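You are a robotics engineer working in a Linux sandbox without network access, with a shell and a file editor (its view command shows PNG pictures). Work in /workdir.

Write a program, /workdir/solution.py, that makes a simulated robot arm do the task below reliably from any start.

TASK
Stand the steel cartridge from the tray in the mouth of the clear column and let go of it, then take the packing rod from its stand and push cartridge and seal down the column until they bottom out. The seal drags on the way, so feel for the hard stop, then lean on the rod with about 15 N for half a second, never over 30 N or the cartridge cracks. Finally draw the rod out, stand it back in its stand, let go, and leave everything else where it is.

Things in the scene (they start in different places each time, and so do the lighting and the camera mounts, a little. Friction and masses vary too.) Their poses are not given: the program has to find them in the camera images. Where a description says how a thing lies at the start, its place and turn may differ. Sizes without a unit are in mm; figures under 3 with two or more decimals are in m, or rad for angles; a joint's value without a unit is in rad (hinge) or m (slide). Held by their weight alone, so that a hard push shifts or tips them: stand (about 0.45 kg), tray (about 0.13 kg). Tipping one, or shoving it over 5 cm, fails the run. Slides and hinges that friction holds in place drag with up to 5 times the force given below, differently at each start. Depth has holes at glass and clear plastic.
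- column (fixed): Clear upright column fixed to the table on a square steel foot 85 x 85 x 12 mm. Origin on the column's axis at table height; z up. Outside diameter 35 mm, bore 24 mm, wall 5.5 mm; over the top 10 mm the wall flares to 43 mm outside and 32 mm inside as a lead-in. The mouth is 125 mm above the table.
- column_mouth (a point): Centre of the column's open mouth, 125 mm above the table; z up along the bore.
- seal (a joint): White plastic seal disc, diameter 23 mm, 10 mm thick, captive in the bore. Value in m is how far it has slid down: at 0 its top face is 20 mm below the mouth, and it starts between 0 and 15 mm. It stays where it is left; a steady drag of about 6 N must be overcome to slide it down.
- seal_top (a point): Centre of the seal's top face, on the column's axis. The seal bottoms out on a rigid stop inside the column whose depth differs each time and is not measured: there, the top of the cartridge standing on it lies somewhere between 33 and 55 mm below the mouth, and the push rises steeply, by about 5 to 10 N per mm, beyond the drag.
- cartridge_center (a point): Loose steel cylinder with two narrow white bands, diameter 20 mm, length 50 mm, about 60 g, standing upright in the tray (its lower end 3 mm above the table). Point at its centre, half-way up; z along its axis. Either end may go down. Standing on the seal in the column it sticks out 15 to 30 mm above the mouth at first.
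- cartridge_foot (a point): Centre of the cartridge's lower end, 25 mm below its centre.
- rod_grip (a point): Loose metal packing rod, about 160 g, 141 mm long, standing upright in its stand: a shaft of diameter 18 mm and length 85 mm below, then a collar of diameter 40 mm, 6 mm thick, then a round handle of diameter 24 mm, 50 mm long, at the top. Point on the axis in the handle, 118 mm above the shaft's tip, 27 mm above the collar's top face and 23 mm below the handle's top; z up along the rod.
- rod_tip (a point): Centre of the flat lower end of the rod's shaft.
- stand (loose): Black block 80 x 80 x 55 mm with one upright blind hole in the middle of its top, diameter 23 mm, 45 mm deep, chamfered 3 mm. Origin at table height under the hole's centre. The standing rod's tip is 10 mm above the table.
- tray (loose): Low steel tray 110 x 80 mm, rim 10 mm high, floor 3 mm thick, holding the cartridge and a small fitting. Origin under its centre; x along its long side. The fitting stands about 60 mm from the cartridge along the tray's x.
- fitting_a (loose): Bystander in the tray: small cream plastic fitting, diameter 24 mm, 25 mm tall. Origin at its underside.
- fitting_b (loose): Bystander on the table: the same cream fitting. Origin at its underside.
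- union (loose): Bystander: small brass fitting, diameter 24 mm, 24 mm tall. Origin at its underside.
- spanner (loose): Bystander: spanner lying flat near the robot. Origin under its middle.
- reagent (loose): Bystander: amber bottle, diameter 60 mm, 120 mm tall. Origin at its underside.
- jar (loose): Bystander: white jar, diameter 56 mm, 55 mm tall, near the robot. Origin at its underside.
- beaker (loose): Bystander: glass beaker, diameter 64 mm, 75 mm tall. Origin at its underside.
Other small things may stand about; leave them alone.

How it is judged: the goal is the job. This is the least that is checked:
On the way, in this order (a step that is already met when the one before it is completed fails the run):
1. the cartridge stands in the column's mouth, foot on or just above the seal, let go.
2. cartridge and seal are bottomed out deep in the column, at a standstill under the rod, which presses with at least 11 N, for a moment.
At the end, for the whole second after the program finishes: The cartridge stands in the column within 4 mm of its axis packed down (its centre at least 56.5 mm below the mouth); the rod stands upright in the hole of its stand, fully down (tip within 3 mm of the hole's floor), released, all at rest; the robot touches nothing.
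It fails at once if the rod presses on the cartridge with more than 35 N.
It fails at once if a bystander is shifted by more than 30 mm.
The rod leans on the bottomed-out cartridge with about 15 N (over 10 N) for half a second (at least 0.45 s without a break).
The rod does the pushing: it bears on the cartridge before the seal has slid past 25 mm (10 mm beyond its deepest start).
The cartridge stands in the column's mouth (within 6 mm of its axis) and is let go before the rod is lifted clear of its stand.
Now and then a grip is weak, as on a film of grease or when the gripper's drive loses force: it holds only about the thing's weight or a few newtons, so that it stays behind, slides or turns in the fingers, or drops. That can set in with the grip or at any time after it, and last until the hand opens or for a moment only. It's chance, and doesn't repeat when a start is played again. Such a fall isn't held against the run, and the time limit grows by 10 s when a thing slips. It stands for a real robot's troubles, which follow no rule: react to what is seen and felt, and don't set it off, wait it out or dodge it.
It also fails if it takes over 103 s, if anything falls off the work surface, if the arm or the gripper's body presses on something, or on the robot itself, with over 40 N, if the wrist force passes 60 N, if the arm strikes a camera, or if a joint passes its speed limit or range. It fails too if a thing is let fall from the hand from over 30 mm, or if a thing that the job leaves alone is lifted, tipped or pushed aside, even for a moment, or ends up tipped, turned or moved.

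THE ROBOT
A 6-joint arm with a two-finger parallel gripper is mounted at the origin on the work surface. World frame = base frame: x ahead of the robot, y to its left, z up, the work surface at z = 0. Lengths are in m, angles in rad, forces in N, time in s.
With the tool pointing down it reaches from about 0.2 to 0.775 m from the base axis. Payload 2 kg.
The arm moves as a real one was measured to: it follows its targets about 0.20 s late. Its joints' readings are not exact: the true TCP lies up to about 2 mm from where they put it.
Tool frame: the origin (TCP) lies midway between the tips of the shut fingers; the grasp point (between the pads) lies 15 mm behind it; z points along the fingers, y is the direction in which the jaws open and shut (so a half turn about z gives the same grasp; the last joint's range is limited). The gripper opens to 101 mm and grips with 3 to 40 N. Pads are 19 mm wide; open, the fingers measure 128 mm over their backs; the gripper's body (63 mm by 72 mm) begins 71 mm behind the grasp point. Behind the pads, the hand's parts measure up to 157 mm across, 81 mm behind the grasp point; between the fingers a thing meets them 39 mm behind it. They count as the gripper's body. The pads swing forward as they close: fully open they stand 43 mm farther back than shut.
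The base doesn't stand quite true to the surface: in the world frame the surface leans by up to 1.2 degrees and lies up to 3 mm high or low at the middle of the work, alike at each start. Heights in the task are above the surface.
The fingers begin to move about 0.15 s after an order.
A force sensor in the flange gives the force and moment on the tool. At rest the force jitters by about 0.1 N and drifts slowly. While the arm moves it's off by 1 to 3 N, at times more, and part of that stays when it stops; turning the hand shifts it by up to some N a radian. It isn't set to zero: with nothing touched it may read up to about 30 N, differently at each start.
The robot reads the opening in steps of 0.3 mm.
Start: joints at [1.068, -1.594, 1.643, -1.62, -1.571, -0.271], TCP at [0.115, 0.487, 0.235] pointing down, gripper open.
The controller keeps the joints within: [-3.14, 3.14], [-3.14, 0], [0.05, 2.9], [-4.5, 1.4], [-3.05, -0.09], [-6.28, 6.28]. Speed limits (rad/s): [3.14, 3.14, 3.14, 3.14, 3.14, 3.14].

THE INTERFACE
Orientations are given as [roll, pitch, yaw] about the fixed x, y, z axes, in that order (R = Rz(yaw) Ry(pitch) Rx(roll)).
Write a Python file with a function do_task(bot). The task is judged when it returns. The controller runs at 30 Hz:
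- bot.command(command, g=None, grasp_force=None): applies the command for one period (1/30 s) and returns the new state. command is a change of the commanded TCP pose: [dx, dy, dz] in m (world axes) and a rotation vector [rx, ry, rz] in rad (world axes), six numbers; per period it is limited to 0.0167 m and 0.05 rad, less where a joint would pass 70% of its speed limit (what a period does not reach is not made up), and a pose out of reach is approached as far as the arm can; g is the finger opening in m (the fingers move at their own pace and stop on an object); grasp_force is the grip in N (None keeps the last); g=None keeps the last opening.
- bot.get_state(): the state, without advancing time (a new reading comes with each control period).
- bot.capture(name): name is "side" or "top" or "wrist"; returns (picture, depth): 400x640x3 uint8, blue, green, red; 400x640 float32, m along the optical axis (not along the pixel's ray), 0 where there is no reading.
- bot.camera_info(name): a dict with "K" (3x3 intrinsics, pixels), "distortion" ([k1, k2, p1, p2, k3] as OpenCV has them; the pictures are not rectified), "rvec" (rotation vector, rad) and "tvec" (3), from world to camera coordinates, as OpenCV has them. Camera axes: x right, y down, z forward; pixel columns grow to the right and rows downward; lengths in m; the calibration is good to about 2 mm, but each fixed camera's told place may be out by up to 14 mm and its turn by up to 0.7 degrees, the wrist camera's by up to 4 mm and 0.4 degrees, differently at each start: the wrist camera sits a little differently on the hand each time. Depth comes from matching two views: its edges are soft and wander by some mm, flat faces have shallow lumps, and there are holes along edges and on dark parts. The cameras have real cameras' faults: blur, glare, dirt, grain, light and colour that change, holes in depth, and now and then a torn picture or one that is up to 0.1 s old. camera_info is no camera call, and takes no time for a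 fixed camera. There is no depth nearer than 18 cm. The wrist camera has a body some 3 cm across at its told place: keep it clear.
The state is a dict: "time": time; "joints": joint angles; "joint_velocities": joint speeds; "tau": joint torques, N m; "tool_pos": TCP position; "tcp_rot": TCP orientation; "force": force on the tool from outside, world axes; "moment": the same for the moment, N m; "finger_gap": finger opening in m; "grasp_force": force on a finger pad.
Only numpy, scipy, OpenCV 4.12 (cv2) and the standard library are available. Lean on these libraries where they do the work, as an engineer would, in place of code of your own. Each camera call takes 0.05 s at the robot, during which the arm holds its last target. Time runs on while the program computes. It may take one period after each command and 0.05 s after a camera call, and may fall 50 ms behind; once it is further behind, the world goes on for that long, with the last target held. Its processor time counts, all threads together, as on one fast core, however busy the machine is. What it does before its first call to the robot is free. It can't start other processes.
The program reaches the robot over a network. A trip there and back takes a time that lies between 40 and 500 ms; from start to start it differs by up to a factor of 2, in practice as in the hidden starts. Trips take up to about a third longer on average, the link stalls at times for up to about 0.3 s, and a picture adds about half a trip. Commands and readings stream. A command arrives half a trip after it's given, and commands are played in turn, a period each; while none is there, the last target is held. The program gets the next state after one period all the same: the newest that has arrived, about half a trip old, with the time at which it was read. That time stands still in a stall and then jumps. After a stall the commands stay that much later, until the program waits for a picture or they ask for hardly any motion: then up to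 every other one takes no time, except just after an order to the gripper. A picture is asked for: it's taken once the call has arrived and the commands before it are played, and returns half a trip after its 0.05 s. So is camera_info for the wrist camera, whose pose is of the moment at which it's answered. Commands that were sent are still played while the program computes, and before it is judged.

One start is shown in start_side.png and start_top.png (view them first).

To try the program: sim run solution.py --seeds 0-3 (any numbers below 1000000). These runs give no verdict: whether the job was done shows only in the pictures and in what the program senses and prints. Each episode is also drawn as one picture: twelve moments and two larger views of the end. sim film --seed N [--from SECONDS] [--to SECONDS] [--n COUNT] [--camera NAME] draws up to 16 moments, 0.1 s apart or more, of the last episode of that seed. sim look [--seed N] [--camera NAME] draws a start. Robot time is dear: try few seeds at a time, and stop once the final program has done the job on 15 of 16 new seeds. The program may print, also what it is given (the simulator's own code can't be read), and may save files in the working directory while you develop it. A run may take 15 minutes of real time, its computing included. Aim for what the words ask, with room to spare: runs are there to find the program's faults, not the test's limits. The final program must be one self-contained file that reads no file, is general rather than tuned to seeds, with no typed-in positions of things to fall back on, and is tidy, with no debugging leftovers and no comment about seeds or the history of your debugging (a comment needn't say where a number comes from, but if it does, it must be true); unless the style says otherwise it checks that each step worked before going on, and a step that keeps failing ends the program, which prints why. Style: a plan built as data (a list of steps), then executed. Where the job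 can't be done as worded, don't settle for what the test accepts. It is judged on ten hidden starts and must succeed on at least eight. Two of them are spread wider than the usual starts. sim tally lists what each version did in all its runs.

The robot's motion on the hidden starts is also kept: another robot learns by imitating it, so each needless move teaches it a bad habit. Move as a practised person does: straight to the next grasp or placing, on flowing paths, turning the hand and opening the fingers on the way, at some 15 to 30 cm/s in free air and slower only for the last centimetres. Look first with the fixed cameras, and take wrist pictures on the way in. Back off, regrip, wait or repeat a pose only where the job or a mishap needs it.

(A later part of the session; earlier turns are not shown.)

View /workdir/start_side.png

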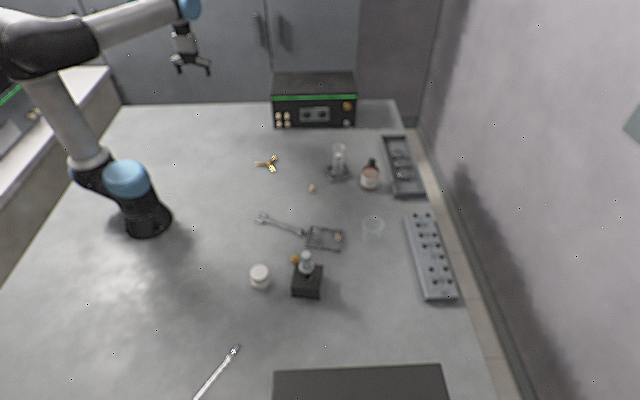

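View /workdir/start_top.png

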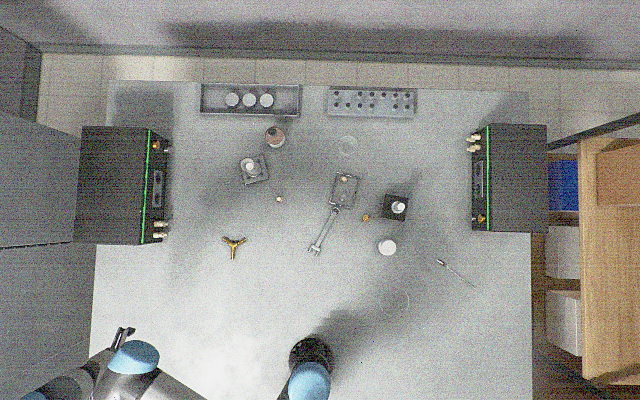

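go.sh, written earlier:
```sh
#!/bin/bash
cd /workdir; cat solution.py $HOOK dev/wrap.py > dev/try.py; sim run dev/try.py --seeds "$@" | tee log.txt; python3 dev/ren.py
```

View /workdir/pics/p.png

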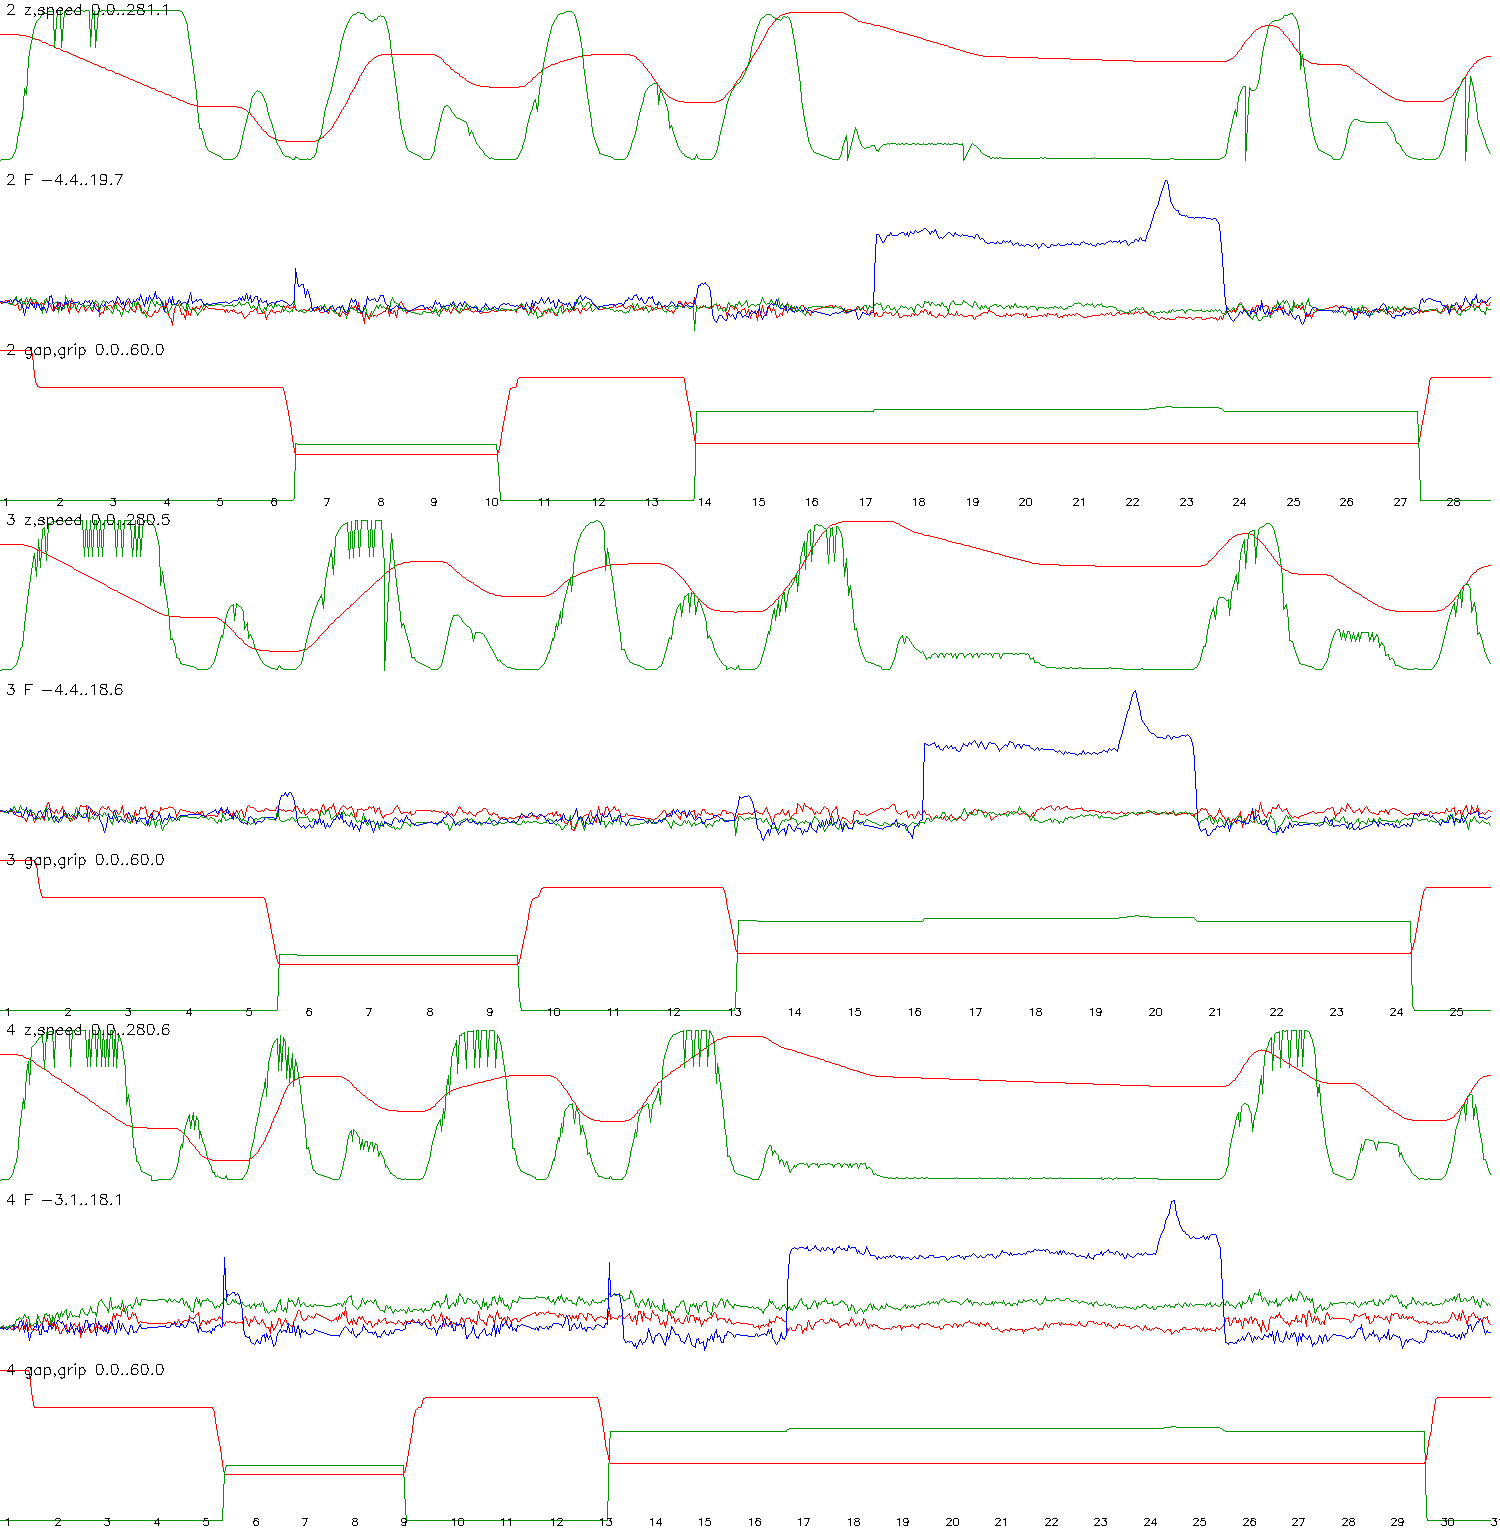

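```bash
cd /workdir; cat > dev/ed.py <<'E'
def edit(pairs,f='/workdir/solution.py'):
    s=open(f).read()
    for a,b in pairs:
        assert s.count(a)==1,(s.count(a),a)
        s=s.replace(a,b)
    open(f,'w').write(s)
E
cat > /tmp/e.py <<'E'
import sys;sys.path.insert(0,'/workdir/dev');from ed import edit
edit([
('''            place, self.lifted_from = self.lifted_from, None
''','''            place, self.lifted_from = self.lifted_from, None
            if target.p[2] < place.p[2] + 0.008:  # hardly lifted: leave it where it is
                self.holding, self.opening = None, thing.opening
'''),
('''    def put_back(self, place):
        """Set a thing that is weakly held down again, at the pose it was lifted from."""
        arm, thing = self.arm, self.arm.holding
        if arm.target.p[2] > place.p[2] + 0.02:
''','''    def put_back(self, thing, place):
        """Set a thing that is weakly held down again, at the pose it was lifted from."""
        arm = self.arm
        if arm.holding:
'''),
('self.put_back(place)','self.put_back(thing, place)'),
('''        if self.in_column(self.hold.carried_by(arm.target)):
            self.travel(arm.target.moved(self.way_out() * UP))
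''',''),
('''        self.packed = None  # height of the cartridge's top when bottomed out
''',''),
('''                self.packed = self.held_foot()[2]
                self.taken_from, arm.lifted_from = self.hold.carried_by(arm.pose), arm.pose
''','''                self.taken_from, arm.lifted_from = self.hold.carried_by(arm.pose), arm.pose
                self.note_cartridge(self.taken_from.foot[2])
'''),
('at_height(mouth, self.packed or mouth[2] - STOP_DEPTHS[0])','at_height(mouth, self.cartridge_top())'),
('''    def held_foot(self):
        return self.arm.target.apply(self.hold.foot)
''','''    def note_cartridge(self, top):
        self.note(CARTRIDGE, Axis(at_height(self.column_mouth(), top - CARTRIDGE.length), UP))

    def cartridge_top(self):
        return self.resting[CARTRIDGE].at(CARTRIDGE.length)[2]
'''),
('foot = self.held_foot()','foot = self.arm.target.apply(self.hold.foot)'),
('level.p[2] + self.resting[CARTRIDGE].at(CARTRIDGE.length)[2] - self.mouth[2]','level.p[2] + self.cartridge_top() - self.mouth[2]'),
('''        top = self.resting[CARTRIDGE].at(CARTRIDGE.length)[2]
        view = self.carry_over(self.mouth, max(top - self.mouth[2], 0) + 0.025)
''','''        view = self.carry_over(self.mouth, max(self.cartridge_top() - self.mouth[2], 0) + CLEARANCE)
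'''),
('''        top = level_in_column(view, self.mouth, -STOP_DEPTHS[1], 0.036) or top
        self.note(CARTRIDGE, Axis(at_height(self.mouth, top - CARTRIDGE.length), UP))
''','''        self.note_cartridge(level_in_column(view, self.mouth, 0.005, 0.036) or self.cartridge_top())
'''),
('''        self.note(CARTRIDGE, Axis(self.mouth - (STOP_DEPTHS[0] + CARTRIDGE.length) * UP, UP))
''','''        self.note_cartridge(self.mouth[2] - STOP_DEPTHS[0])
'''),
('HOLE_DEPTH + 0.025','HOLE_DEPTH + CLEARANCE'),
('SEAL_DEPTHS[0] + 0.04)','SEAL_DEPTHS[0] + CLEARANCE)'),
('rim[2] + 0.03 for','rim[2] + CLEARANCE for'),
('HALF_PAD = 0.0095\n','HALF_PAD = 0.0095\nCLEARANCE = 0.035             # of a carried thing over a rim, with room for it to slide in the fingers\n'),
('max(start.p[2] - aligned, 1e-4)','max(start.p[2] - aligned, 0.008)'),
('''        corners = min([[]] + [[(share, top) for share in span] for top in tops for span in spans], key=cost)
        return [Pose(along(share, z), turn(share)) for share, z in corners] + [goal]
''','''        for corners in sorted([[]] + [[(share, top) for share in span] for top in tops for span in spans], key=cost):
            way = [Pose(along(share, z), turn(share)) for share, z in corners]
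            if all(map(within_reach, way)):
                return way + [goal]
'''),
])
E
python3 /tmp/e.py
cat > dev/mkhook.py <<'E'
import sys
# what: 0 cartridge, 1 rod outbound, 2 rod inbound ; distance range from where the carry starts
print('''
_WHAT,_LO,_HI=%s,%s,%s
import os as _os
_rng=np.random.default_rng(int.from_bytes(_os.urandom(4),'little'))
_S=dict(n=0,start=None,dist=_rng.uniform(_LO,_HI),pushed=False)
def _hook(b,g,f):
    if not b.log: return g,f
    s=b.log[-1][2]; S=_S
    if S['n']:
        S['n']+=1
        return (S['g'],f) if S['n']<10 else (g,f)
    held=g==0 and s['grasp_force']>10; rod=f==40
    if held and rod and _WHAT==2 and not S['pushed']:
        S['pushed']=s['force'][2]-b.log[0][2]['force'][2]>9 and s['tool_pos'][2]>.17 and s['tool_pos'][2]<.2; return g,f
    if held and rod==(_WHAT>0):
        if S['start'] is None: S['start']=b.c.copy()
        if np.linalg.norm(b.c-S['start'])>S['dist']: S['n']=1; S['g']=s['finger_gap']+.005; print('INJECT',s['time'],s['tool_pos'].round(3))
    return g,f
'''%tuple(sys.argv[1:]))
E
cat >> dev/wrap.py <<'E'
_reg=Job.register
def _r(self,thing,axis):
    print('   seen',round(self.arm.time,1),thing.name,axis.foot.round(4),axis.up.round(2)); return _reg(self,thing,axis)
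Job.register=_r
_ch=Job.check_hold
def _c(self,view):
    o=self.hold; _ch(self,view); print('   hold',round(self.arm.time,1),((self.hold.foot-o.foot)*1e3).round(1),o.up.round(2),self.hold.up.round(2))
Job.check_hold=_c
E
python3 dev/mkhook.py 0 0.07 0.17 > dev/h.py; HOOK=dev/h.py dev/go.sh 8-11
```

```text
seed 8: stopped at 11.92 s: the force at the wrist passed 60 N (11.92 s, 0.15 s of it while the program computed)
  peaks (forces smoothed over 0.04 s; joint_speed as a share of its limit): {'wrist_N': 62.88, 'joint_speed': 0.28}
  printed:
       seen 5.1 cartridge [ 0.4857 -0.2708  0.    ] [-0.02 -0.03  1.  ]
    INJECT 7.5083 [ 0.49  -0.236  0.114]
      8.3 s  stand the cartridge in the column: the cartridge slipped out of the hand
       seen 10.2 cartridge [ 0.4167 -0.1883  0.004 ] [-0.14 -0.11  0.98]
seed 9: stopped at 17.97 s: the arm or the gripper's body pressed on something with over 40 N (arm wrist2 on pump_l_c0) (17.97 s, 0.33 s of it while the program computed)
  peaks (forces smoothed over 0.04 s; joint_speed as a share of its limit): {'wrist_N': 13.07, 'joint_speed': 0.67}
  printed:
    /workdir/dev/try.py:330: RuntimeWarning: invalid value encountered in divide
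      weight = np.sqrt(facing) * (depth > 0) / np.sqrt(facing).sum(1, keepdims=True)
       seen 5.0 cartridge [ 0.5805 -0.0361  0.0047] [-0.    0.03  1.  ]
    INJECT 7.1417 [ 0.581 -0.032  0.061]
      8.0 s  stand the cartridge in the column: the cartridge slipped out of the hand
       seen 10.3 cartridge [0.5673 0.0829 0.0111] [-0.11  0.99  0.  ]
       hold 15.8 [ 1.6 -0.  -0. ] [-0.85 -0.    0.52] [-0.84  0.03  0.53]
seed 10: ran (26.81 s, 0.26 s of it while the program computed)
  peaks (forces smoothed over 0.04 s; joint_speed as a share of its limit): {'wrist_N': 10.03, 'joint_speed': 0.19}
  printed:
       seen 4.6 cartridge [0.6178 0.1439 0.0068] [-0.01  0.01  1.  ]
    INJECT 6.7083 [0.618 0.144 0.052]
      7.6 s  stand the cartridge in the column: the cartridge slipped out of the hand
       seen 8.6 cartridge [0.5178 0.0268 0.0468] [ 0.   -0.04  1.  ]
       seen 10.9 rod [ 0.6276 -0.2633  0.0152] [-0.02  0.01  1.  ]
       hold 15.4 [ 1.3 -0.   0.3] [ 0.  0. -1.] [-0.01 -0.   -1.  ]
    DRAG 0.0 peak 13.20463303736793 depth 33.5
       hold 21.8 [-0.6 -0.1 -0. ] [-0.01 -0.   -1.  ] [-0.  0. -1.]
       seen 25.4 rod [ 0.6256 -0.262   0.0154] [-0.  0.  1.]
     25.4 s  done
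    /workdir/data/r_39772940.pkl
seed 11: stopped at 18.88 s: the arm or the gripper's body pressed on something with over 40 N (arm wrist2 on tray_c1) (18.88 s, 0.26 s of it while the program computed)
  peaks (forces smoothed over 0.04 s; joint_speed as a share of its limit): {'wrist_N': 6.33, 'joint_speed': 0.69}
  printed:
    /workdir/dev/try.py:330: RuntimeWarning: invalid value encountered in divide
      weight = np.sqrt(facing) * (depth > 0) / np.sqrt(facing).sum(1, keepdims=True)
       seen 5.3 cartridge [ 0.6041 -0.1956  0.0017] [-0.02 -0.01  1.  ]
    INJECT 7.55 [ 0.604 -0.193  0.062]
      8.4 s  stand the cartridge in the column: the cartridge slipped out of the hand
       seen 10.3 cartridge [ 0.6076 -0.076   0.0089] [ 0.12  0.99 -0.01]
       hold 16.6 [0.2 0.2 0.5] [-0.71  0.    0.7 ] [-0.69  0.    0.73]
seed 8 drawn, picture: /workdir/pics/film_29_8.png
seed 9 drawn, picture: /workdir/pics/film_29_9.png
seed 10 drawn, picture: /workdir/pics/film_29_10.png
seed 11 drawn, picture: /workdir/pics/film_29_11.png
4 run
```

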